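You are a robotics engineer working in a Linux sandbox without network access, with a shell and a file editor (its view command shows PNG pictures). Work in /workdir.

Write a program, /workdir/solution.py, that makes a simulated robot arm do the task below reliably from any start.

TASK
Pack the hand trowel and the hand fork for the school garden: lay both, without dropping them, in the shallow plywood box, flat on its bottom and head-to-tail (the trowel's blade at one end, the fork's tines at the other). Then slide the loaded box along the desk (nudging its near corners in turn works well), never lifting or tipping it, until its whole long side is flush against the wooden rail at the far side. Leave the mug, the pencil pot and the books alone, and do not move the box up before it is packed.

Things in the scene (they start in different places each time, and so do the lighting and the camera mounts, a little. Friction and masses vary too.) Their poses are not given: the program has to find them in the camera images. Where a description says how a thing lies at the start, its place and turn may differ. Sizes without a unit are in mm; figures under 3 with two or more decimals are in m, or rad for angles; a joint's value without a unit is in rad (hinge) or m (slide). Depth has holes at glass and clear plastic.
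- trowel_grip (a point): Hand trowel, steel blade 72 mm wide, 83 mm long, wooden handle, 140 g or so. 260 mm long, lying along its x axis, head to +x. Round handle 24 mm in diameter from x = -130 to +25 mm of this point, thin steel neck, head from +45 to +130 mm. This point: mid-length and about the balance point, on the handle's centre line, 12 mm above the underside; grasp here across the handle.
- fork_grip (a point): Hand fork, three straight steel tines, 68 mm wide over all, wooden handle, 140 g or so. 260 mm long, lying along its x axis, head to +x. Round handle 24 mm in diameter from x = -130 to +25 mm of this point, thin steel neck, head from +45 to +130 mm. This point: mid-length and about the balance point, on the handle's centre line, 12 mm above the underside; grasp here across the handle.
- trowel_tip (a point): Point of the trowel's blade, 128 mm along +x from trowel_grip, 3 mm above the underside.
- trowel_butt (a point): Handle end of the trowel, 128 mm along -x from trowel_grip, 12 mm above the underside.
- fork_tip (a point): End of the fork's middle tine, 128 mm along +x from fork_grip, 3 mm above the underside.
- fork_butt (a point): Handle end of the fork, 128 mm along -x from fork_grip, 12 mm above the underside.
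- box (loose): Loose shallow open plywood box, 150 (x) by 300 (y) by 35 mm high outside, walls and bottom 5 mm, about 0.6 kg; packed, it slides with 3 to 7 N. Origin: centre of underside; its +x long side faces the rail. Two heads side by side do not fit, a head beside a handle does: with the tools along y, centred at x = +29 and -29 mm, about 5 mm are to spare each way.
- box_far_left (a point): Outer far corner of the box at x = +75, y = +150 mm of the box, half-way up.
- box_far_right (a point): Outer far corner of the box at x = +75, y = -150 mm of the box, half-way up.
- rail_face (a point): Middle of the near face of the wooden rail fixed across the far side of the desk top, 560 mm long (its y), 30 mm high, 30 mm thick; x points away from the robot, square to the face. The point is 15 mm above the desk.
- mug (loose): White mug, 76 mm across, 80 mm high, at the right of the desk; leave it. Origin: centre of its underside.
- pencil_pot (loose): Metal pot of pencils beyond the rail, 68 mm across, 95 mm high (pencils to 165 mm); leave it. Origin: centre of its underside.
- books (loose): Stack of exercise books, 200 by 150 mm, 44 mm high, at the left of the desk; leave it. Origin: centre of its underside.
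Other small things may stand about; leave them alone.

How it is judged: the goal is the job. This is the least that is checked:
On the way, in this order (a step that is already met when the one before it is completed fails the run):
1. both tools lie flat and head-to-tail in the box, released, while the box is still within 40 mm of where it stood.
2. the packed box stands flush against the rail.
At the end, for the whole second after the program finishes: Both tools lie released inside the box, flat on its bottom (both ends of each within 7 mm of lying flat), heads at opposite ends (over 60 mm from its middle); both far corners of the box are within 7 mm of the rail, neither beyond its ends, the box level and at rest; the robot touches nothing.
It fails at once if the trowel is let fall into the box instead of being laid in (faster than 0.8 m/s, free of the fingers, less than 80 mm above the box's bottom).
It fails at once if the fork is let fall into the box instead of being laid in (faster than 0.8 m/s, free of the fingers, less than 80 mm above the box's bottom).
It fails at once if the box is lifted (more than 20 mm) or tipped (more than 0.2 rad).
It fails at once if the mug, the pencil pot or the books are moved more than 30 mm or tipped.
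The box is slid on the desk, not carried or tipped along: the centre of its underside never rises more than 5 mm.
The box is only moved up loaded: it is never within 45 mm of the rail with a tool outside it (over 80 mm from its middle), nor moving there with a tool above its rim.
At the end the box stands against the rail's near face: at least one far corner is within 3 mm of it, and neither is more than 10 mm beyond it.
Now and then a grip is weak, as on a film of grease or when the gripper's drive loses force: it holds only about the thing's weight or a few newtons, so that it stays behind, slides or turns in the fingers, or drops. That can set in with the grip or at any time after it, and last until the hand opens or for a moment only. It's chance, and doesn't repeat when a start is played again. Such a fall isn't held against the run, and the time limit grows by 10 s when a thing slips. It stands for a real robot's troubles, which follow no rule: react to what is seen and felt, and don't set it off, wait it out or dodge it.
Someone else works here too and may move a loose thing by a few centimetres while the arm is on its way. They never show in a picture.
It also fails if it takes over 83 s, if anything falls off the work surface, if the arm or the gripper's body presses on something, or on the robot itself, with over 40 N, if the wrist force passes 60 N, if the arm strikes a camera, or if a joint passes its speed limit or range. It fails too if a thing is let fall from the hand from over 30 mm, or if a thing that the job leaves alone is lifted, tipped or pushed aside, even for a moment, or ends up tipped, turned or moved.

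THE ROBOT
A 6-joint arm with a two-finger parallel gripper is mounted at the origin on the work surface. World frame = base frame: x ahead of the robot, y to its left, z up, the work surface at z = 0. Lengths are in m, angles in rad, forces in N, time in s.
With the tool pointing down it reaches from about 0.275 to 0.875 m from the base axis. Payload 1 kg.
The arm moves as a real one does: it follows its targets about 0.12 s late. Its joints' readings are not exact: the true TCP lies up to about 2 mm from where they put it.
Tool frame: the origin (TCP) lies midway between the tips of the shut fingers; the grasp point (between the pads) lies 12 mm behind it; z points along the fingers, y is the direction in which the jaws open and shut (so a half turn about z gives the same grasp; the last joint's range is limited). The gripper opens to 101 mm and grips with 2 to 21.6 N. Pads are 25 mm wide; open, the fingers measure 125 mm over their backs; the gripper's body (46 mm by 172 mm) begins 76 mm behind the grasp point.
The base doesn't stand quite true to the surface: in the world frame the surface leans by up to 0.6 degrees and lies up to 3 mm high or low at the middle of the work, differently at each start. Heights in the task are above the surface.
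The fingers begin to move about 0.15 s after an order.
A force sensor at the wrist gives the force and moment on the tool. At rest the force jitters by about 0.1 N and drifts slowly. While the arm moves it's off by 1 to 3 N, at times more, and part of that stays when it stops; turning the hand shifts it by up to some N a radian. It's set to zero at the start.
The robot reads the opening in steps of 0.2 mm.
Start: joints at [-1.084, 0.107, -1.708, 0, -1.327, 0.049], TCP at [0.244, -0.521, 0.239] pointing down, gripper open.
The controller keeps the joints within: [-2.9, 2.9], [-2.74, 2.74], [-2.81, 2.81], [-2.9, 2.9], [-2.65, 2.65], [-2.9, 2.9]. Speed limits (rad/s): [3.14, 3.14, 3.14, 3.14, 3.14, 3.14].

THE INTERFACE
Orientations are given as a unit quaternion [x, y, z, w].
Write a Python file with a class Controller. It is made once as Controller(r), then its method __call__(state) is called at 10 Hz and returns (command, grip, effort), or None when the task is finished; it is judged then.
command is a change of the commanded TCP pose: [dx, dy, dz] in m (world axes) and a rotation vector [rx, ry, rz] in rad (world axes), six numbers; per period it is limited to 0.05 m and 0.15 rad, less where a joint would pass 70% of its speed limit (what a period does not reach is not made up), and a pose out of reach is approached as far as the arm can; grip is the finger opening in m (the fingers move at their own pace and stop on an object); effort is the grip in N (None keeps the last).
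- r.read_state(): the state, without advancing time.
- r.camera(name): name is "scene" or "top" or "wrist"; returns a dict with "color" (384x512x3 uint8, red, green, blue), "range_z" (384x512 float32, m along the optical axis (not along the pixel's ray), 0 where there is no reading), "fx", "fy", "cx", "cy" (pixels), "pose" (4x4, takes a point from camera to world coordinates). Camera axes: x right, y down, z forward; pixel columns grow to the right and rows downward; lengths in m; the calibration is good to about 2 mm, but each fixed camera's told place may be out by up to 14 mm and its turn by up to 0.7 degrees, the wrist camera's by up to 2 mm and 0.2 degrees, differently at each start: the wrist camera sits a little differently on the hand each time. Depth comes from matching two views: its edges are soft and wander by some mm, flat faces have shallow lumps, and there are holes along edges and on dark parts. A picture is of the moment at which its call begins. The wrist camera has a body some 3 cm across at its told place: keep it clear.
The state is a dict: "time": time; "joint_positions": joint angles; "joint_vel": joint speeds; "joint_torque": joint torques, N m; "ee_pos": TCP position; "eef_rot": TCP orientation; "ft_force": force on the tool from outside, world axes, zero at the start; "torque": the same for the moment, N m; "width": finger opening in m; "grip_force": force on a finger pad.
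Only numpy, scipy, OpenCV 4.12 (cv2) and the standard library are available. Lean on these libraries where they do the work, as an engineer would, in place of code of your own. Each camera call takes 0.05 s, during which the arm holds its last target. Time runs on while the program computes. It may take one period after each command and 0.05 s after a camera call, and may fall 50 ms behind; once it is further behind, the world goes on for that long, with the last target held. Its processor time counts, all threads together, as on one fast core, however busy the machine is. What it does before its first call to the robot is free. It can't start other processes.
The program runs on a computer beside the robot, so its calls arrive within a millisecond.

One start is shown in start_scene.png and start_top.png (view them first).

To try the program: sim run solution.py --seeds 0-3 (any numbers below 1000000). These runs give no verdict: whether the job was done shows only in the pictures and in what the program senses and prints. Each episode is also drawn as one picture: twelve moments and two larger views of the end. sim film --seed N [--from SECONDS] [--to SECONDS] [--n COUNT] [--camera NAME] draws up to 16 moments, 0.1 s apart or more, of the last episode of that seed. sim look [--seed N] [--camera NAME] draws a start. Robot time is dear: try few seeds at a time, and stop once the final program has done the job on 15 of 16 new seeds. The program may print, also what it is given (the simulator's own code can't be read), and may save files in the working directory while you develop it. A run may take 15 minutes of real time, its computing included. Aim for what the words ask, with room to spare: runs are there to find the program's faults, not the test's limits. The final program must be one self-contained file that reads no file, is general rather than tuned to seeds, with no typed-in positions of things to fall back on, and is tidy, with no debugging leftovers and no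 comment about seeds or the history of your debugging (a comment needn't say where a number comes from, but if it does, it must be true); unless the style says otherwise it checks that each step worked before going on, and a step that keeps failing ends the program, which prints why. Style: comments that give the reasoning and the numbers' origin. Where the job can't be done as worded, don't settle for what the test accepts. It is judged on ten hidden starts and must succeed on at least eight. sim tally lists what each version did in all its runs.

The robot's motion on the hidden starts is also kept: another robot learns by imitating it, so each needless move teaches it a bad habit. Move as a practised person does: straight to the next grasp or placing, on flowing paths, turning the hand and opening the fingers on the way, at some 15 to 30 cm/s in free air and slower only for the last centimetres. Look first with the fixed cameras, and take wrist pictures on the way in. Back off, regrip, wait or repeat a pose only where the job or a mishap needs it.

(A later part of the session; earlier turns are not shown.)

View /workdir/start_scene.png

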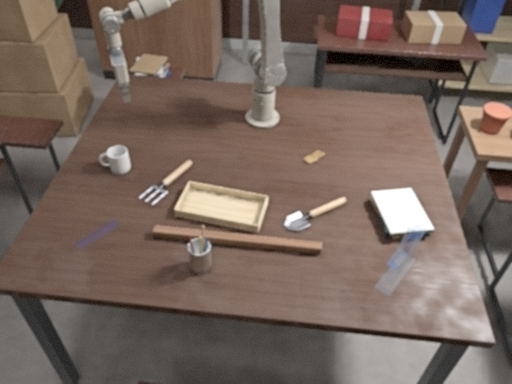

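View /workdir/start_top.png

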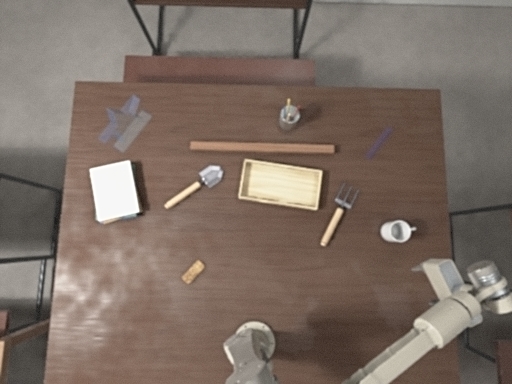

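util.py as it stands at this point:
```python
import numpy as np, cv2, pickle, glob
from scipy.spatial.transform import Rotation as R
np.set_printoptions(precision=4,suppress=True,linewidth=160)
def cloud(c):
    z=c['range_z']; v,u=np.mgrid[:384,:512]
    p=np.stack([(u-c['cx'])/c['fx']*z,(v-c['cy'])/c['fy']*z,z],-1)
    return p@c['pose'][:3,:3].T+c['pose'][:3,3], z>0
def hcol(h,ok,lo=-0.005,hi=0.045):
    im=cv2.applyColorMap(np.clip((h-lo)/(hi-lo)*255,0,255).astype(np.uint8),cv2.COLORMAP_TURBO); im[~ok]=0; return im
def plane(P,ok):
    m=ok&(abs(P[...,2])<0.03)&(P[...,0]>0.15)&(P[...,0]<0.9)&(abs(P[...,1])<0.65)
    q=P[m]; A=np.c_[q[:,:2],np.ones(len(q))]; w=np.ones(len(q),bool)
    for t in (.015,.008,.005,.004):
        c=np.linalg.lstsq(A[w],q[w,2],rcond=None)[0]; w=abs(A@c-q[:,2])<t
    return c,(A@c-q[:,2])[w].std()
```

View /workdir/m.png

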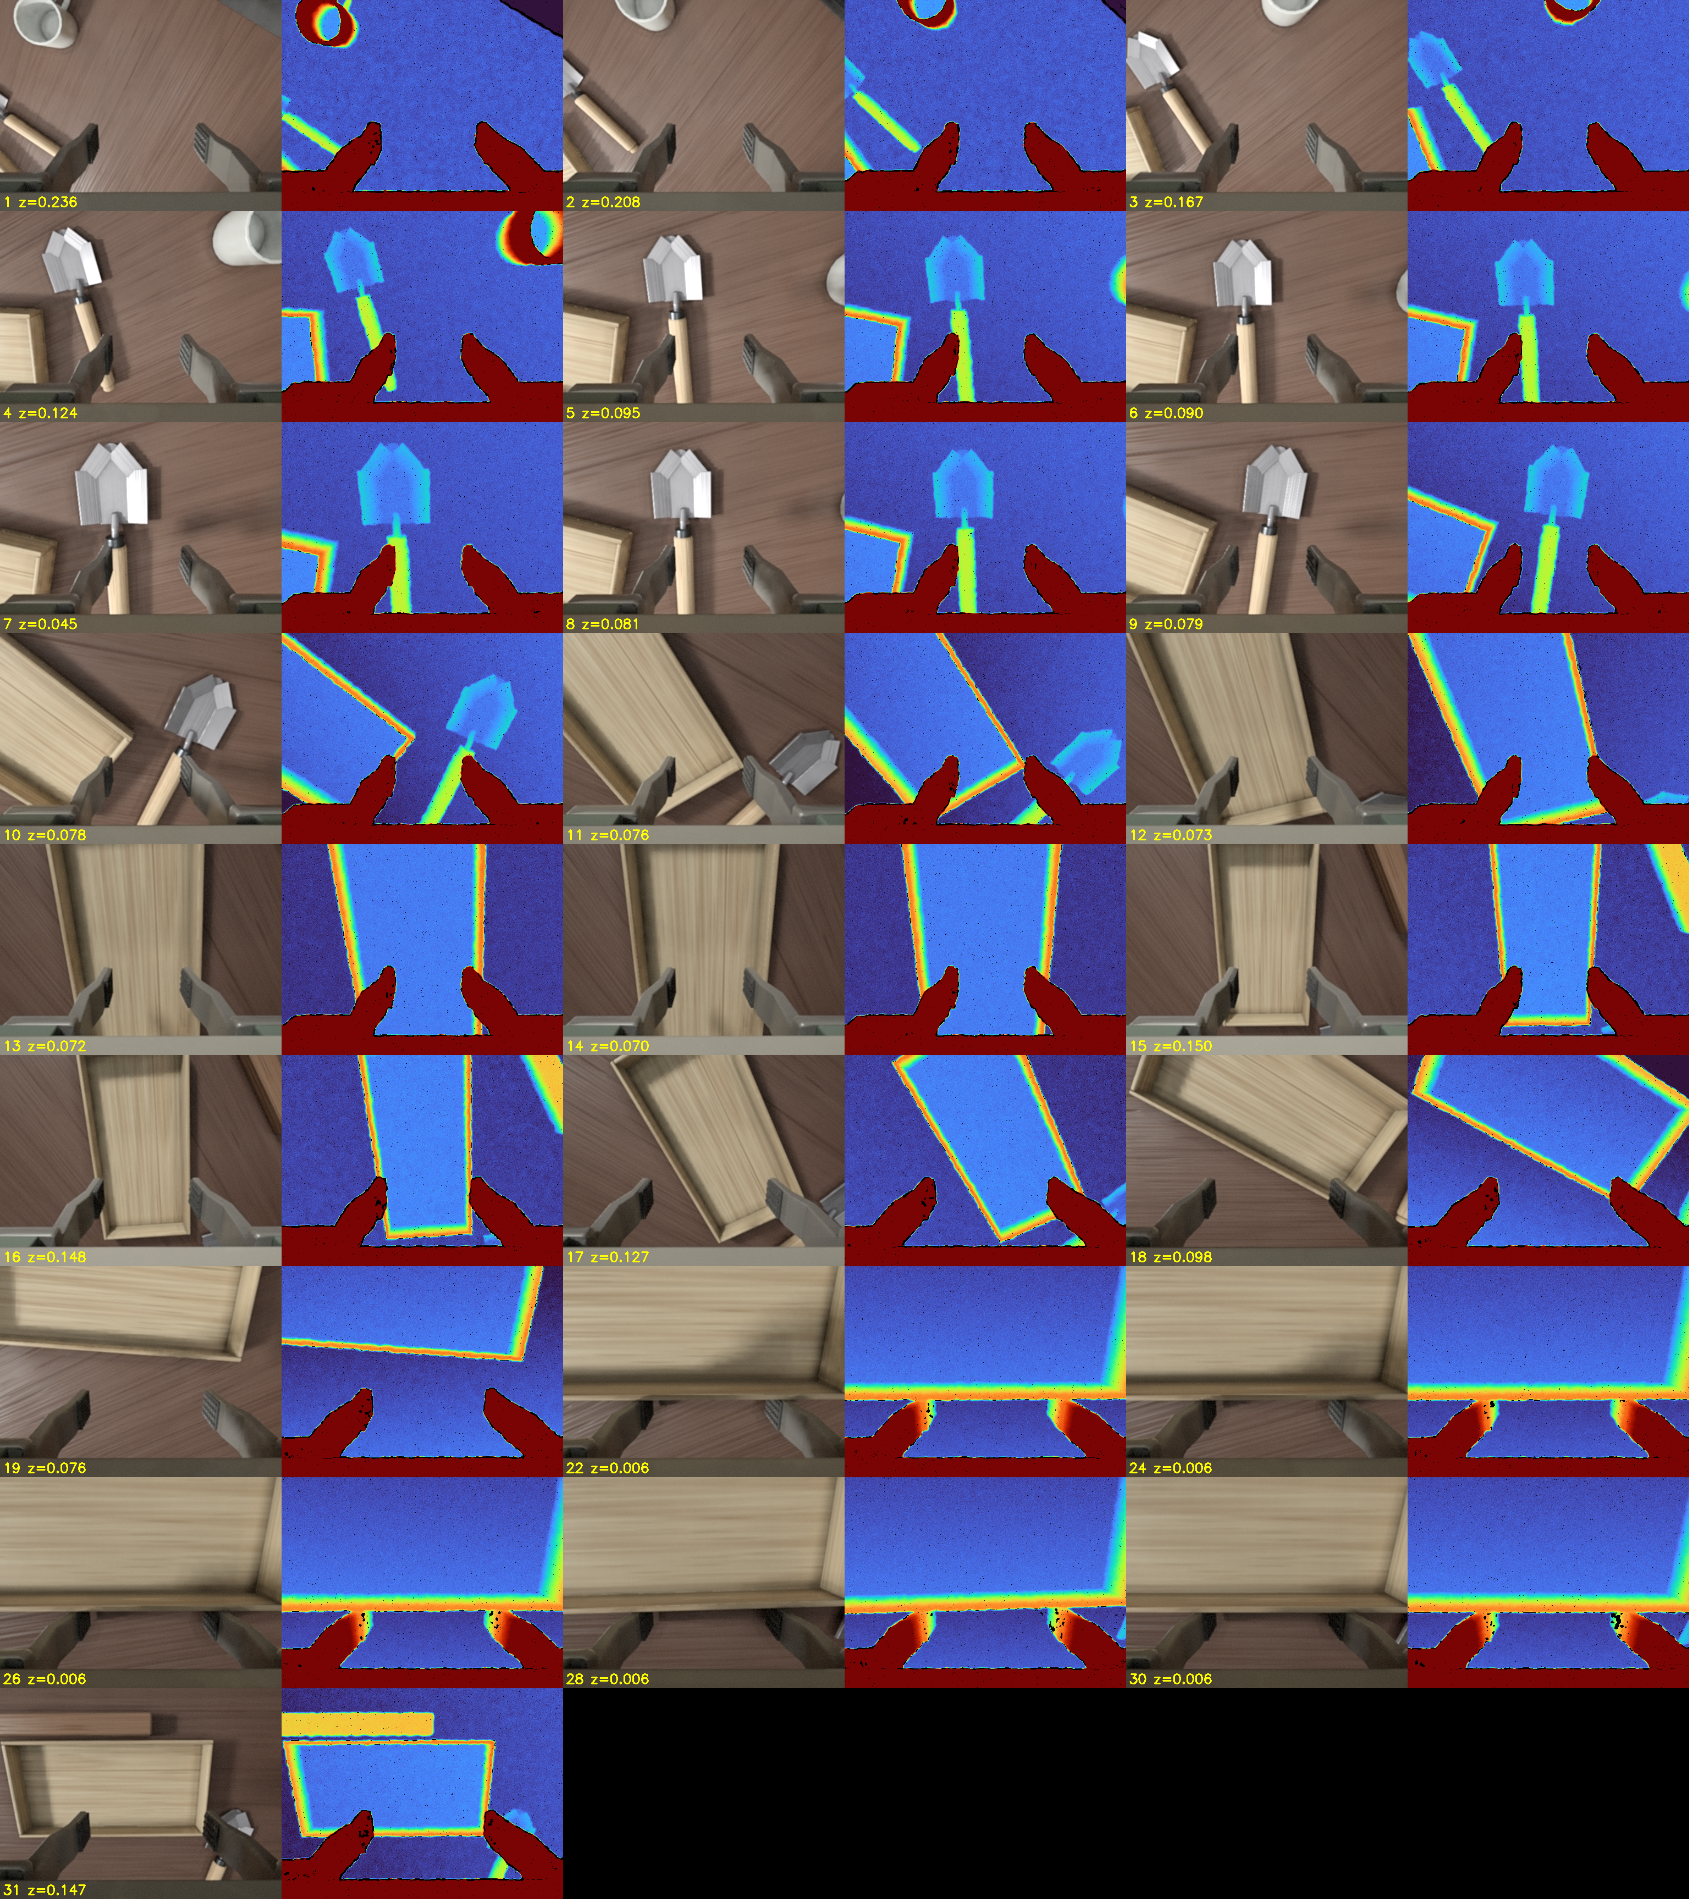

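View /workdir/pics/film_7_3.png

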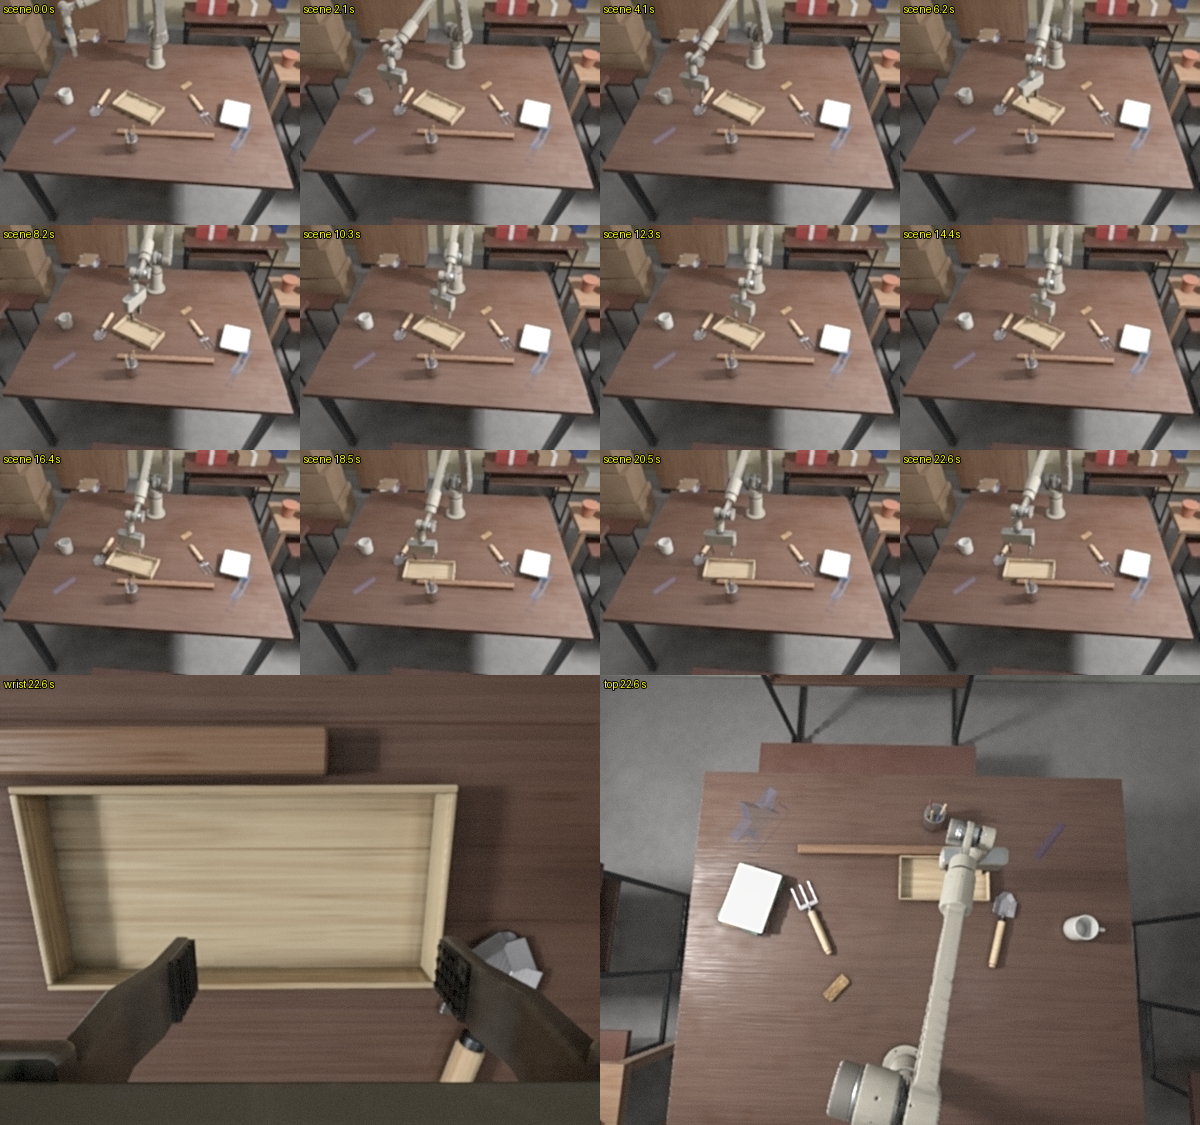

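```bash
cd /workdir; python3 -c "
from util import *
log,pics=pickle.load(open('data/probe1.pkl','rb'))
n,st,c=pics[6]
P,ok=cloud(c);pl,_=plane(P,ok);h=P[...,2]-P[...,:2]@pl[:2]-pl[2]
m=ok&(h>.02)&(h<.027);m[:,:200]=0;m[:,250:]=0;m[:190]=0
q=P[m][:,:2];mu=q.mean(0);u=np.linalg.svd(q-mu,full_matrices=False)[2][0];u*=np.sign(u[0]);v=np.array([-u[1],u[0]])
a=(P[...,:2]-mu)@u;l=(P[...,:2]-mu)@v
for s in np.arange(-.06,.18,.006):
    k=ok&(abs(a-s)<.002)&(h<.04)
    print(round(s*1000),[round(np.median(h[k&(abs(l-y)<.0015)])*1000,1).item() if (k&(abs(l-y)<.0015)).any() else None for y in (0,.004,.008,.012,.016,.024,.033)], c['color'][k&(abs(l)<.003)].mean(0).round())
for st,q in log[150:200:6]: print(R.from_quat(st['eef_rot']).as_euler('ZYX'),st['ft_force'])
for f in sorted(glob.glob('data/start*')):
    c=pickle.load(open(f,'rb'))['top'];P,ok=cloud(c);pl,_=plane(P,ok);h=P[...,2]-P[...,:2]@pl[:2]-pl[2]
    k=h[255:300,175:220];print(np.sort(k.ravel())[-60:].mean(),P[255:300,175:220].reshape(-1,3)[k.argmax()])
" 2>/dev/null
```

```text
-60 [22.3, 21.2, 19.4, 12.8, -1.1, -2.1, -1.5] [224. 201. 167.]
-54 [22.3, 21.0, 18.7, 12.5, -1.1, -1.6, -0.4] [225. 202. 168.]
-48 [22.1, 21.6, 19.0, 12.0, -1.0, -2.0, 9.2] [228. 205. 170.]
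-42 [22.4, 21.5, 19.3, 10.4, -0.3, -1.7, 19.9] [229. 206. 171.]
-36 [22.1, 21.3, 18.6, 13.6, -0.6, 1.5, None] [231. 208. 173.]
-30 [22.2, 21.6, 19.7, 15.1, -0.8, 20.4, None] [234. 210. 176.]
-24 [22.5, 21.2, 19.5, 10.9, 1.5, None, None] [234. 210. 176.]
-18 [22.1, 21.4, 19.0, 12.7, 7.7, None, None] [234. 210. 175.]
-12 [22.0, 21.8, 19.7, 11.3, None, None, None] [234. 210. 176.]
-6 [22.3, 21.8, 18.9, 15.2, None, None, None] [235. 211. 176.]
0 [22.7, 21.9, 19.8, 29.0, None, None, None] [237. 213. 178.]
6 [22.7, 21.5, 20.7, None, None, None, None] [237. 212. 178.]
12 [22.6, 21.8, 21.2, None, None, None, None] [238. 213. 178.]
18 [22.4, 21.6, 24.5, None, None, None, 14.4] [237. 213. 178.]
24 [22.4, 21.7, 27.6, None, None, None, -0.4] [238. 214. 180.]
30 [22.4, 21.9, 20.4, None, -0.2, 28.9, -1.4] [238. 214. 179.]
36 [22.7, 21.8, 20.5, 12.6, -0.7, -1.1, -1.4] [237. 213. 179.]
42 [22.8, 22.2, 18.9, 12.6, 0.4, -1.3, -1.2] [238. 214. 180.]
48 [22.5, 21.2, 19.7, 12.8, -0.7, -1.2, -1.6] [221. 201. 172.]
54 [21.1, 21.0, 18.2, 5.1, -0.9, -1.3, -1.0] [106. 110. 112.]
60 [15.9, 14.9, 10.0, 0.0, -0.9, -1.0, -1.1] [103. 103. 105.]
66 [12.1, 7.2, -0.6, -1.0, -1.2, -1.1, -1.2] [157. 154. 154.]
72 [10.2, 7.2, 0.9, 0.4, 1.0, 2.1, 3.0] [150. 148. 148.]
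78 [8.3, 6.3, 1.9, 2.0, 2.6, 4.9, 8.2] [158. 157. 159.]
84 [6.2, 3.6, 2.2, 1.9, 2.5, 5.0, 8.7] [145. 144. 147.]
90 [2.1, 2.2, 2.2, 2.6, 2.6, 5.8, 8.4] [187. 186. 189.]
96 [2.2, 1.9, 1.9, 2.0, 2.3, 5.7, 8.3] [189. 189. 192.]
102 [2.2, 2.3, 2.2, 2.3, 2.9, 5.8, 8.9] [190. 189. 192.]
108 [2.0, 2.0, 1.8, 2.2, 2.9, 5.6, 8.3] [190. 189. 192.]
114 [2.4, 2.3, 2.4, 2.3, 3.1, 5.8, 8.7] [189. 189. 192.]
120 [2.3, 2.0, 2.2, 1.9, 2.4, 5.8, 8.6] [187. 187. 190.]
126 [2.4, 2.4, 2.1, 2.5, 3.8, 5.7, 8.3] [186. 185. 188.]
132 [2.2, 2.2, 3.0, 4.3, 5.0, 6.2, 0.2] [180. 180. 182.]
138 [2.8, 3.9, 3.9, 5.1, 5.7, 6.1, -0.5] [182. 181. 184.]
144 [4.5, 4.7, 5.7, 6.1, 6.9, -0.5, -0.8] [195. 194. 197.]
150 [2.9, 3.3, 6.1, 6.9, 2.8, -0.9, -0.7] [146. 146. 148.]
156 [0.2, 0.1, -0.4, 0.2, -0.8, -0.6, -0.2] [117. 104.  99.]
162 [-0.4, -0.3, -0.4, -0.6, -0.5, -0.5, -0.5] [108.  86.  76.]
168 [-0.1, -0.3, -0.2, -0.5, -0.9, -0.7, -0.6] [121. 100.  89.]
174 [-0.4, -0.5, -0.1, -0.7, -0.3, -0.7, -0.5] [126. 103.  92.]
[-0.338   0.0004  3.1411] [-3.1173  1.3083  2.3942]
[-0.2261  0.001  -3.1416] [-3.9048  1.6403  2.6359]
[-0.1133  0.0004  3.1414] [-3.3394  1.0446  1.9912]
[ 0.0026  0.0328 -3.1351] [-15.7112   2.6951  14.0374]
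[ 0.003   0.0516 -3.131 ] [-22.2436   3.6809  20.2145]
[ 0.0029  0.0383 -3.1326] [-16.6527   2.7768  14.9659]
[ 0.0032  0.0113 -3.1385] [-6.9983 -0.2074 -3.3141]
[-0.0036 -0.0139  3.1393] [-1.0109 -1.1255  0.0233]
0.1743846483642346 [0.3534 0.0114 1.2439]
0.17412161479780722 [0.3452 0.0061 1.2388]
0.13529161808473536 [0.3515 0.0227 1.2481]
0.2175888437989778 [0.3454 0.0189 1.2363]
0.17429225858762445 [0.3495 0.0169 1.2238]
0.25842701563094983 [0.3817 0.0013 1.2363]
```

```bash
cd /workdir; cat > solution.py <<'E'
"""Lay the trowel and the fork head-to-tail in the box, then slide the box flush to the rail.

The top camera finds everything roughly; wrist pictures taken on the way in correct each goal
while the arm keeps moving.  Things are recognised by their shape in the depth picture, which
the lighting does not change.  The two tools differ by only 4 mm in head width and are treated
alike.  The box is pushed with both fingers spread against a wall: two contacts steer it.

A planar pose is (x, y, yaw) and a hand pose (x, y, yaw, z), the fingers pointing down and the
yaw being that of the hand's x axis.  A "height" is above the desk, a "z" is in the world frame.
"""
import functools
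import itertools
from dataclasses import dataclass, replace

import cv2
import numpy as np
from scipy.optimize import least_squares
from scipy.spatial.transform import Rotation

# Sizes from the task (m); the _X and _Y figures are half sizes.
BOX_X, BOX_Y, RIM, PLY = 0.075, 0.150, 0.035, 0.005
RAIL_X, RAIL_Y, RAIL_TOP = 0.015, 0.280, 0.030
TOOL_X, HEAD_Y, HEAD_START, RADIUS = 0.130, 0.036, 0.045, 0.012
FINGER_X, FINGER_THICK, FULL_OPENING, FULL_EFFORT = 0.0125, 0.012, 0.101, 21.6
DT = 0.1

# In wrist pictures a ferrule carries the handle's full thickness on from +25 to about +31 mm.
HANDLE_END = 0.031
HANDLE_MID, HANDLE_HALF = (HANDLE_END - TOOL_X) / 2, (HANDLE_END + TOOL_X) / 2
# Across the box's 140 mm a head and a handle leave 22 mm; +-27.5 mm makes three equal gaps.
LANE = 0.0275
# The fingertips stay 4 mm above what the handle lies on, as the TCP is only known to 2 mm.
TIP_BELOW_AXIS = RADIUS - 0.004
# Openings: 18 mm to spare on each side of a handle on the way in; on letting go in the box the
# fingers' backs stay 9 mm short of the wall and 10 mm short of the other handle.
OPEN_TO_PICK, OPEN_TO_RELEASE = 0.060, 0.042

SPEED, ACCEL = 0.27, 0.6        # free travel (m/s, m/s^2)
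GLIDE, SOFT_ACCEL = 0.12, 0.2   # descent onto a goal, braking gently over the last centimetres
# A radian of yaw counts as 0.24 m of travel.  Yaw and base joint together then stay well under
# the 2.2 rad/s at which the robot would clip a command.
METRIC = np.array([1, 1, 0.24])
YAW_RANGE = 2.7                 # the last joint's 2.9 rad, less room for corrections
ALIGNED = 0.005                 # closer than this to the goal, the hand may go down among things
CLEARANCE = 0.015               # kept above whatever is passed over
LOOK_EVERY = 3                  # periods; each picture holds the arm up for 0.05 s
TOUCH = 7.0                     # N; over twice the force sensor's usual error in motion

PUSH_HEIGHT = 0.018             # the fingers cover the wall's upper half and miss flat clutter
STANDOFF = 0.015                # the fingers come down this far from the wall they will push
PUSH_SPEED, DOCK_SPEED = 0.10, 0.035
MAX_LAYS, MAX_STROKES = 7, 5    # two lays and one or two strokes do it when nothing goes wrong

CELL = 0.005                    # of the height maps: a little over a top-camera pixel
ANGLE_STEP = np.radians(5)


class Mishap(Exception):
    """A step did not work; looking again and repeating it may."""


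class Failure(Exception):
    """The job cannot be finished."""


# ---------------------------------------------------------------- planar geometry

def wrap(angle, period=2 * np.pi):
    return (angle + period / 2) % period - period / 2


def turn(yaw):
    c, s = np.cos(yaw), np.sin(yaw)
    return np.array([[c, -s], [s, c]])


def to_local(frame, points):
    """x and y of world points in a planar frame."""
    return ((points[..., :2] - frame[:2]) @ turn(frame[2])).T


def compose(frame, pose):
    """World pose of a pose given in a frame."""
    return np.r_[frame[:2] + turn(frame[2]) @ np.asarray(pose[:2]), frame[2] + pose[2]]


def relative(frame, pose):
    """A world pose as seen from a frame."""
    return np.r_[to_local(frame, pose), wrap(pose[2] - frame[2])]


def inverse(pose):
    return relative(pose, np.zeros(3))


def outside(x, y, half_x, half_y):
    """How far points lie outside a centred rectangle (negative inside)."""
    return np.maximum(abs(x) - half_x, abs(y) - half_y)


def off_wall(x, y):
    """Signed distance from the middle of the box's wall, for points in the box's frame."""
    return outside(x, y, BOX_X - PLY / 2, BOX_Y - PLY / 2)


@dataclass
class Tool:
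    pose: np.ndarray      # of the grip point, yaw towards the head
    height: float         # of the handle's axis at the grip point
    slope: float = 0.0    # rise of the axis per metre towards the head

    def axis(self, along):
        """Points (x, y, height) of the axis at the given distances from the grip point."""
        along = np.asarray(along, float)
        return np.c_[self.pose[:2] + np.outer(along, turn(self.pose[2])[:, 0]),
                     self.height + self.slope * along]

    def coordinates(self, points):
        """Along, across and above the axis."""
        along, across = to_local(self.pose, points)
        return along, across, points[:, 2] - self.height - self.slope * along

    def shifted(self, along):
        x, y, height = self.axis([along])[0]
        return Tool(np.array([x, y, self.pose[2]]), height, self.slope)

    def reversed(self):
        """The tool that has the same handle and its head at the other end."""
        other = self.shifted(2 * HANDLE_MID)
        return Tool(other.pose + [0, 0, np.pi], other.height, -other.slope)


# ---------------------------------------------------------------- seeing

class View:
    """One picture as points (x, y, height above the desk), the robot left out."""

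    def __init__(self, image, desk, hand=None, box=None):
        """For a wrist picture, `hand` is the robot's state and `box` the box's expected pose."""
        self.close = hand is not None
        # Depth scatters by 2 mm in the top camera and by under 1 mm in the wrist camera, which
        # also has pixels to spare.
        self.noise, step = (0.001, 2) if self.close else (0.002, 1)
        depth = image["range_z"][::step, ::step]
        rows, cols = np.indices(depth.shape) * step
        rays = np.dstack([(cols - image["cx"]) / image["fx"], (rows - image["cy"]) / image["fy"],
                          np.ones(depth.shape)])
        world = cv2.transform(rays * depth[..., None], image["pose"][:3])
        if self.close:
            x, y, z = ((world - hand["ee_pos"]) @ Rotation.from_quat(hand["eef_rot"]).as_matrix()).transpose(2, 0, 1)
            gap = abs(y) - hand["width"] / 2
            robot = (z < -0.06) | ((z < 0.003) & (abs(x) < FINGER_X + 0.005)
                                   & (gap > -0.003) & (gap < FINGER_THICK + 0.008))
        else:
            robot = world[..., 2] > 0.2     # the pencils, the tallest things, end at 165 mm
        # Soft edges smear depth into the background, so a rim of pixels goes with the robot.
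        keep = (depth > 0) & ~grow(robot & (depth > 0)) & (world[..., 2] > -0.05)
        self.points = world[keep]
        bare = self.points[::7]
        if box is not None:                 # the box's bottom would pull the plane up
            bare = bare[off_wall(*to_local(box, bare)) > 0.02]
        self.desk = fit_desk(bare, desk, self.noise)
        heights = world[..., 2] - world[..., :2] @ self.desk[:2] - self.desk[2]
        self.points[:, 2] = heights[keep]
        self.eye = image["pose"][:3, 3] - [0, 0, desk_z(self.desk, image["pose"][:2, 3])]
        self.color = image["color"][::step, ::step][keep]
        # What stands well above the rim, with its smeared edges, is not the box or the rail.
        self.low = self.points[~grow(keep & (heights > RIM + 0.008))[keep]]


def grow(mask):
    return cv2.dilate(mask.astype(np.uint8), np.ones((5, 5), np.uint8)) > 0


def desk_z(desk, xy):
    return desk[:2] @ xy[:2] + desk[2]


def fit_desk(points, desk, noise):
    """Plane z = a x + b y + c through the bare desk, in ever narrower bands about `desk`."""
    design = np.c_[points[:, :2], np.ones(len(points))]
    for band in noise * np.array([15, 6, 3, 2]):
        rest = points[:, 2] - design @ desk
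        near = abs(rest) < band
        if near.sum() < 150:
            break
        # The damping keeps the old lean if the desk shows only as a strip a few cm wide.
        normal = design[near].T @ design[near] + near.sum() * np.diag([0.02, 0.02, 0]) ** 2
        desk = desk + np.linalg.solve(normal, design[near].T @ rest[near])
    return desk


@functools.cache
def template(thing, step):
    """Zero-sum plan of a thing turned by `step` angle steps: plus on it, minus just beside it."""
    half_x, half_y = {"box": (BOX_X, BOX_Y), "rail": (RAIL_X, RAIL_Y), "handle": (HANDLE_HALF, RADIUS)}[thing]
    cells = int((np.hypot(half_x, half_y) + 0.02) / CELL)
    grid = np.moveaxis(np.mgrid[-cells:cells + 1, -cells:cells + 1], 0, -1) * CELL
    x, y = np.moveaxis(grid @ turn(step * ANGLE_STEP), -1, 0)
    edge = abs(off_wall(x, y)) - PLY if thing == "box" else outside(x, y, half_x, half_y)
    on, beside = np.clip(0.5 - edge / CELL, 0, 1), np.clip(1.5 - abs(edge - 0.011) / CELL, 0, 1)
    return (on / on.sum() - beside / beside.sum()).astype(np.float32)


def search(points, thing, guess, reach, twist):
    """Yield poses within `reach` and `twist` of `guess` that look like the thing, best first."""
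    margin = len(template(thing, 0)) // 2
    cells = round(reach / CELL)
    size = 2 * (cells + margin) + 1
    index = np.rint((points[:, :2] - guess[:2]) / CELL).astype(int) + size // 2
    within = ((index >= 0) & (index < size)).all(axis=1)
    heights = np.zeros((size, size), np.float32)
    np.maximum.at(heights, tuple(index[within].T), points[within, 2].astype(np.float32))
    # A top-hat removes what is wider than the thing, such as the books.
    width = 5 if thing == "box" else 11
    ridges = np.minimum(cv2.morphologyEx(heights, cv2.MORPH_TOPHAT, np.ones((width, width))), RAIL_TOP)
    steps = np.arange(-round(twist / ANGLE_STEP), round(twist / ANGLE_STEP) + 1) + round(guess[2] / ANGLE_STEP)
    scores = np.array([cv2.matchTemplate(ridges, template(thing, int(step) % 36), cv2.TM_CCORR) for step in steps])
    shifts = np.moveaxis(np.mgrid[-cells:cells + 1, -cells:cells + 1], 0, -1) * CELL
    # Where the ends are out of view many places fit equally; then the guess decides.
    scores *= 1 - 0.1 * np.linalg.norm(shifts, axis=2) / reach
    while scores.max() > 0.002:
        k, i, j = np.unravel_index(scores.argmax(), scores.shape)
        pose = np.r_[guess[:2] + shifts[i, j], steps[k] * ANGLE_STEP]
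        yield pose
        scores[:, outside(*to_local(pose, guess[:2] + shifts).transpose(0, 2, 1), HANDLE_HALF, 0.02) < 0] = 0


def robust_fit(residuals, count, noise):
    return least_squares(residuals, np.zeros(count), loss="cauchy", f_scale=noise, max_nfev=12).x


def thin(points, count=500):
    return points[::len(points) // count + 1]


def slide_to_fit(along, raised, half, reach):
    """Shift of a bar that best covers the raised points and leaves out the others."""
    order = np.argsort(along)
    total = np.r_[0, np.cumsum(np.where(raised[order], 1, -1))]
    shifts = np.arange(-reach, reach, 0.001)
    score = total[np.searchsorted(along[order], shifts + half)] - total[np.searchsorted(along[order], shifts - half)]
    return shifts[np.argmax(score - abs(shifts) / reach)]      # a tie goes to the smallest shift


def find_box(view, guess, reach, twist):
    """Pose of the box, fitted to its rim; None if too little of the rim is seen."""
    pose = next(search(view.low, "box", guess, reach, twist), None)
    if pose is None:
        return None
    if np.hypot(*(pose - guess)[:2]) < 2 * CELL:
        pose[:2] = guess[:2]                # finer than the grid along walls whose ends are unseen
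    # From afar the thin walls blur to about 20 mm high.
    rim = view.low[view.low[:, 2] > (RIM - 0.008 if view.close else 0.013)]
    for band in (0.014, 0.006):
        points = thin(rim[abs(off_wall(*to_local(pose, rim))) < band])
        if len(points) < 60:
            return None
        pose = pose + robust_fit(lambda d: np.r_[off_wall(*to_local(pose + d, points)), 0.3 * d * METRIC], 3, 0.003)
    # Along the fitted wall the picture must show rim nearly wherever it shows anything.
    x, y = to_local(pose, view.low)
    wall = abs(off_wall(x, y)) < PLY / 2
    pieces = np.rint(x[wall] / 0.02) * 100 + np.rint(y[wall] / 0.02)
    seen, high = len(np.unique(pieces)), len(np.unique(pieces[view.low[wall, 2] > 0.013]))
    return pose if high >= max(10, 0.8 * seen) else None


def fit_rail(view, guess):
    """Pose of the rail's middle, from its far edge, which a docked box does not blur; or None."""
    pose = guess
    # Points smeared down a hidden face lie on rays that graze the edge above it.
    smear = view.low[abs(view.low[:, 2] - RAIL_TOP / 2) < 0.009]
    edge = view.eye + (smear - view.eye) * ((view.eye[2] - RAIL_TOP) / (view.eye[2] - smear[:, 2]))[:, None]
    for band in (0.018, 0.008):
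        x, y = to_local(pose, edge)
        near = (abs(x - RAIL_X) < band) & (abs(y) < RAIL_Y - 0.03)
        if near.sum() < 30 or np.ptp(y[near]) < 0.15:
            return None
        x, y = x[near], y[near]
        offset, yaw = robust_fit(lambda d: x - RAIL_X - d[0] + d[1] * y, 2, view.noise)
        pose = compose(pose, (offset, 0, yaw))
    x, y = to_local(pose, view.low)
    top = abs(x) < RAIL_X / 2
    return compose(pose, (0, slide_to_fit(y[top], view.low[top, 2] > RAIL_TOP / 2, RAIL_Y, 0.05), 0))


def fit_tool(view, guess):
    """The tool whose handle runs within some mm of the guess in plan, at any tilt; or None."""
    along, across = to_local(guess.pose, view.points)
    strip = view.points[outside(along - HANDLE_MID, across, 0.17, 0.03) < 0]
    along, across = to_local(guess.pose, strip)
    crest = (abs(across) < 0.008) & (abs(along - HANDLE_MID) < HANDLE_HALF) & (strip[:, 2] > guess.height)
    if crest.sum() < 40:
        return None
    # Vote for the tilt: the right one puts most of the crest into one 4 mm band.
    bins = np.arange(0, 0.3, 0.002)
    slopes = np.linspace(-0.8, 0.8, 41)
    counts = np.array([np.histogram(strip[crest, 2] - s * along[crest], bins)[0] for s in slopes])
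    k, band = np.unravel_index((counts[:, 1:] + counts[:, :-1]).argmax(), (len(slopes), len(bins) - 2))
    tool = Tool(guess.pose, bins[band + 1] - RADIUS + 0.001, slopes[k])

    def moved(d):
        return Tool(compose(tool.pose, (0, d[0], d[1])), tool.height + d[2], tool.slope + d[3])

    def off_cylinder(candidate, points):
        _, across, above = candidate.coordinates(points)
        return np.hypot(across, above / np.hypot(1, candidate.slope)) - RADIUS

    for width in (0.020, 0.013):
        along, across, above = tool.coordinates(strip)
        body = thin(strip[(abs(along - HANDLE_MID) < HANDLE_HALF - 0.008) & (abs(across) < width)
                          & (above > 0.003) & (above < RADIUS + 0.008)])
        if len(body) < 40:
            return None
        tool = moved(robust_fit(lambda d: off_cylinder(moved(d), body), 4, view.noise))
        along, across, above = tool.coordinates(strip)
        core = (abs(across) < 0.006) & (above < RADIUS + 0.008)
        raised = above[core] > RADIUS / 2
        scale = np.hypot(1, tool.slope)
        shift = slide_to_fit((along[core] - HANDLE_MID) * scale, raised, HANDLE_HALF, 0.08) / scale
        tool = tool.shifted(shift)
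    # A handle is raised all along, over 50 mm at least, is round and, unlike the rail, ends.
    beyond = abs(along[core] - shift - HANDLE_MID) * scale - HANDLE_HALF
    if ((beyond < 0).sum() < 40 or raised[beyond < 0].mean() < 0.8 or np.ptp(along[core][raised]) < 0.05
            or np.median(abs(off_cylinder(tool, body))) > view.noise
            or raised[beyond > 0.01].sum() > 0.3 * raised.sum()):
        return None
    return tool


def head_evidence(view, tool):
    """Share of the head's place that is filled by something raised and as grey as steel."""
    along, across, above = tool.coordinates(view.points)
    zone = (along > HANDLE_END + 0.005) & (along < TOOL_X - 0.02) & (abs(across) < HEAD_Y)
    if zone.sum() < 100:
        return None
    red, _, blue = view.color[zone].T.astype(float)
    # The desk and all the wood are at least a quarter less blue than red; steel is neutral.
    return np.mean((blue > 0.92 * red) & (above[zone] > 0.0015 - RADIUS))


def find_tools(view, guess, reach, twist, box, rail, known=()):
    """Yield tools near the guess, best first, other than the `known` ones."""
    points = view.points
    walls = (abs(off_wall(*to_local(box, points))) < 0.009) & (points[:, 2] < RIM + 0.004)
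    bar = (outside(*to_local(rail, points), RAIL_X, RAIL_Y) < 0.01) & (points[:, 2] < RAIL_TOP + 0.008)
    free = ~walls & ~bar
    for other in known:
        along, across, above = other.coordinates(points)
        free &= (outside(along - HANDLE_MID, across, HANDLE_HALF, RADIUS) > 0.004) | (above > RADIUS + 0.005)
    peaks = search(points[free], "handle", compose(guess, (HANDLE_MID, 0, 0)), reach, twist)
    for middle in itertools.islice(peaks, 3 if view.close else 8):
        tool = fit_tool(view, Tool(compose(middle, (-HANDLE_MID, 0, 0)), RADIUS + 0.003))
        if tool is None or any(same_handle(tool, other) for other in known):
            continue
        ahead, behind = head_evidence(view, tool), head_evidence(view, tool.reversed())
        # An end that is out of view counts as half a sighting of the fork's sparse head.
        if (0.12 if behind is None else behind) > (0.12 if ahead is None else ahead) + (0.12 if view.close else 0):
            tool = tool.reversed()
        known = [*known, tool]
        yield tool


def same_handle(a, b):
    return np.linalg.norm(a.axis([HANDLE_MID]) - b.axis([HANDLE_MID])) < 1.5 * RADIUS
E
cat > off1.py <<'E'
from util import *
import time, solution as S
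cv2.setNumThreads(1)
def top(c):
    v=S.View(c,np.zeros(3)); mid=np.array([.55,0,0.])
    rail=S.fit_rail(v,next(S.search(v.low,'rail',mid,.45,.45)))
    box=S.find_box(v,mid,.4,np.pi/2)
    tools=list(S.find_tools(v,mid,.65,np.pi/2,box,rail))
    return v,rail,box,tools
for f in sorted(glob.glob('data/start*')):
    d=pickle.load(open(f,'rb'));t=time.time();v,rail,box,tools=top(d['top']);print(round(time.time()-t,2),rail,box)
    for T in tools: print('   ',T.pose,round(T.height,4),round(T.slope,3),S.head_evidence(v,T),S.head_evidence(v,T.reversed()))
log,pics=pickle.load(open('data/probe1.pkl','rb'))
v,rail,box,tools=top(pics[0][2]);tool=min(tools,key=lambda t:t.pose[1]);desk=np.zeros(3);print(rail,box,tool)
for i,(n,st,c) in enumerate(pics):
    if n!='wrist':continue
    t=time.time();v=S.View(c,desk,st,box);desk=v.desk;t1=time.time()
    b=S.find_box(v,box,.08,.45);box=box if b is None else b;t2=time.time()
    T=next(S.find_tools(v,tool.pose,.08,.45,box,rail),None);tool=T or tool;t3=time.time()
    print(i,(np.diff([t,t1,t2,t3])*1000).round(),desk,round(S.desk_z(desk,st['ee_pos']),4),b,T and (T.pose,round(T.height,4),round(T.slope,3),S.head_evidence(v,T),S.head_evidence(v,T.reversed())),S.fit_rail(v,rail))
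E
python3 off1.py | sed 's/np.float64//g;s/array//g'
```

```text
0.33 [0.7156 0.092  0.005 ] [ 0.5027 -0.0869 -0.5158]
    [ 0.4721 -0.339  -0.2406] 0.0124 0.01 0.7828571428571428 0.0
    [0.4771 0.3093 0.5004] 0.0103 -0.01 0.45588235294117646 0.0
    [0.4645 0.592  1.3609] 0.0326 -0.02 0.0 0.0
    [0.6019 0.4551 4.4278] 0.0333 -0.029 0.019178082191780823 0.0
    [0.504  0.5298 3.169 ] 0.0324 -0.022 0.5561959654178674 0.07357859531772576
0.29 [ 0.6377 -0.0998 -0.0575] [ 0.5249  0.0107 -0.0734]
    [ 0.4516 -0.3022 -0.2265] 0.0091 0.001 0.4101123595505618 0.0
    [0.5603 0.4961 4.4356] 0.0347 0.013 0.005747126436781609 0.0
    [ 0.5264  0.2979 -0.2721] 0.0062 -0.041 0.844776119402985 0.0
    [ 0.5158  0.487  -0.3518] 0.0333 -0.017 0.22507122507122507 0.10863509749303621
    [0.4309 0.6395 1.2873] 0.032 -0.032 0.0 0.0
    [ 0.5414  0.6082 -0.2569] 0.0316 -0.022 0.3824561403508772 0.008571428571428572
0.33 [ 0.6769  0.1048 -0.0542] [0.5031 0.1119 0.1699]
    [0.449  0.3466 0.0296] 0.0093 -0.014 0.6072423398328691 0.0
    [ 0.509  -0.2919 -0.0896] 0.0095 -0.014 0.8436578171091446 0.0
    [0.6279 0.4909 4.3758] 0.0345 0.013 0.0026954177897574125 0.0
    [0.5471 0.6231 2.8238] 0.0332 -0.007 0.3273809523809524 0.060897435897435896
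    [ 0.6136  0.6077 -0.1626] 0.033 -0.018 0.3490909090909091 0.00273224043715847
    [0.5944 0.5894 1.7641] 0.0351 0.015 0.1483050847457627 0.0028011204481792717
0.39 [0.6942 0.0949 0.0578] [ 0.4596  0.0353 -0.2803]
    [ 0.5057  0.308  -0.2024] 0.0119 0.024 0.5347432024169184 0.0
    [ 0.5652 -0.244   0.1964] 0.0094 -0.033 0.2676923076923077 0.0
    [ 0.618   0.5286 -1.4271] 0.0329 0.021 0.04918032786885246 0.0
    [0.499  0.499  3.1637] 0.0353 0.023 0.26941747572815533 0.056782334384858045
0.3 [ 0.6815  0.056  -0.0325] [ 0.4746 -0.006  -0.3828]
    [ 0.4327 -0.3426 -0.2047] 0.0084 -0.035 0.923943661971831 0.0
    [ 0.4347  0.5725 -1.4789] 0.0346 -0.002 0.0 0.0
    [0.391  0.4217 0.5738] 0.0075 0.006 0.38274932614555257 0.0
    [0.5974 0.6815 1.5904] 0.0329 -0.025 None 0.04461942257217848
    [0.4829 0.5591 3.1751] 0.0361 0.018 0.32494279176201374 0.02727272727272727
0.27 [ 0.692  -0.001  -0.0039] [ 0.4559  0.0839 -0.143 ]
    [ 0.5408 -0.2118  0.7623] 0.0099 -0.021 0.8810198300283286 0.0
    [0.6082 0.5317 4.4571] 0.0341 0.003 0.060759493670886074 0.0
    [0.4508 0.312  0.1999] 0.0086 -0.001 0.3146067415730337 0.0
    [0.4867 0.5382 2.8995] 0.0348 0.004 0.2818627450980392 0.041176470588235294
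    [0.4705 0.663  1.3447] 0.0338 -0.013 0.0 0.0
[0.7156 0.092  0.005 ] [ 0.5027 -0.0869 -0.5158] Tool(pose=([ 0.4721, -0.339 , -0.2406]), height=(0.012431568219260877), slope=(0.010047042982550167))
1 [ 6.  9. 20.] [ 0.0141  0.0057 -0.0047] -0.0041 None (([ 0.471 , -0.3278, -0.227 ]), (0.0108), (-0.008), (0.5632911392405063), (0.0)) None
2 [ 7. 14. 19.] [ 0.0136  0.006  -0.0047] -0.0037 None (([ 0.4681, -0.328 , -0.2413]), (0.0115), (0.005), (0.6466666666666666), None) None
3 [ 6. 14. 18.] [ 0.0129  0.0063 -0.0048] -0.0029 None (([ 0.456 , -0.3061, -0.2326]), (0.0113), (-0.001), (0.8534322820037106), (0.0)) None
4 [ 6. 14. 20.] [ 0.012   0.0061 -0.0049] -0.0022 None (([ 0.4551, -0.3057, -0.2276]), (0.0116), (0.001), (0.8892032060348892), (0.0)) None
5 [ 6. 16. 20.] [ 0.0114  0.0064 -0.0047] -0.0016 [ 0.5028 -0.0791 -0.5103] (([ 0.4558, -0.3062, -0.2342]), (0.0115), (-0.002), (0.9022966134682756), None) None
6 [ 6. 14. 20.] [ 0.0116  0.0063 -0.0048] -0.0015 [ 0.5026 -0.0791 -0.508 ] (([ 0.4554, -0.306 , -0.2361]), (0.0116), (0.0), (0.902542372881356), None) None
7 [ 5. 15. 21.] [ 0.0115  0.0063 -0.0048] -0.0015 None (([ 0.4553, -0.3057, -0.2242]), (0.0118), (0.004), (0.8987244897959183), None) None
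8 [ 6. 14. 20.] [ 0.011   0.0064 -0.0045] -0.0015 None (([ 0.4559, -0.3061, -0.2326]), (0.0114), (-0.002), (0.9113563545745818), None) None
9 [ 6. 15. 20.] [ 0.0111  0.0061 -0.0048] -0.0014 [ 0.503  -0.0783 -0.5096] (([ 0.4555, -0.3062, -0.2346]), (0.0114), (-0.002), (0.9055883373828532), None) None
10 [ 6. 14. 21.] [ 0.0104  0.006  -0.0047] -0.0013 [ 0.5033 -0.0773 -0.511 ] (([ 0.4546, -0.3059, -0.2281]), (0.0116), (0.001), (0.8773754033703837), None) None
11 [ 5. 14. 34.] [ 0.0094  0.0046 -0.0047] -0.001 [ 0.5034 -0.0765 -0.5111] None None
12 [ 6. 14. 10.] [ 0.0093  0.0047 -0.0048] -0.0009 [ 0.5032 -0.0759 -0.5187] None None
13 [ 6. 14.  8.] [ 0.0094  0.0046 -0.005 ] -0.0007 None None None
14 [ 5. 15.  8.] [ 0.0095  0.0043 -0.0051] -0.0007 None None None
15 [ 5. 14.  9.] [ 0.0095  0.0047 -0.005 ] -0.0007 [ 0.502  -0.0757 -0.5137] None None
16 [ 6. 14.  9.] [ 0.0096  0.005  -0.005 ] -0.0007 [ 0.5021 -0.0753 -0.5124] None None
17 [ 5. 14. 18.] [ 0.0092  0.0056 -0.0049] -0.0011 [ 0.5015 -0.0762 -0.5122] None None
18 [ 5. 15. 33.] [ 0.0099  0.0071 -0.0053] -0.0016 [ 0.5014 -0.0764 -0.5178] None None
19 [ 7. 18.  9.] [ 0.0103  0.0078 -0.0056] -0.0021 [ 0.5024 -0.0758 -0.5102] None None
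22 [ 5. 15.  9.] [ 0.0111  0.0066 -0.0057] -0.0016 [ 0.5296 -0.0915 -0.4339] None None
24 [ 7. 17.  8.] [ 0.0126  0.0067 -0.0062] -0.0012 [ 0.5616 -0.1035 -0.3011] None None
26 [ 5. 15.  8.] [ 0.012   0.0066 -0.0058] -0.0008 [ 0.5947 -0.1116 -0.1698] None None
28 [ 5. 14.  8.] [ 0.0155  0.0066 -0.0074] -0.0002 [ 0.6256 -0.1133  0.0005] None None
30 [ 5. 14.  8.] [ 0.0102  0.0063 -0.0048] -0.0004 [ 0.6265 -0.1133  0.0041] None None
31 [ 6. 15. 44.] [ 0.0101  0.0071 -0.0045] 0.0005 [ 0.6175 -0.1169  0.0079] None [0.7134 0.101  0.0031]
```

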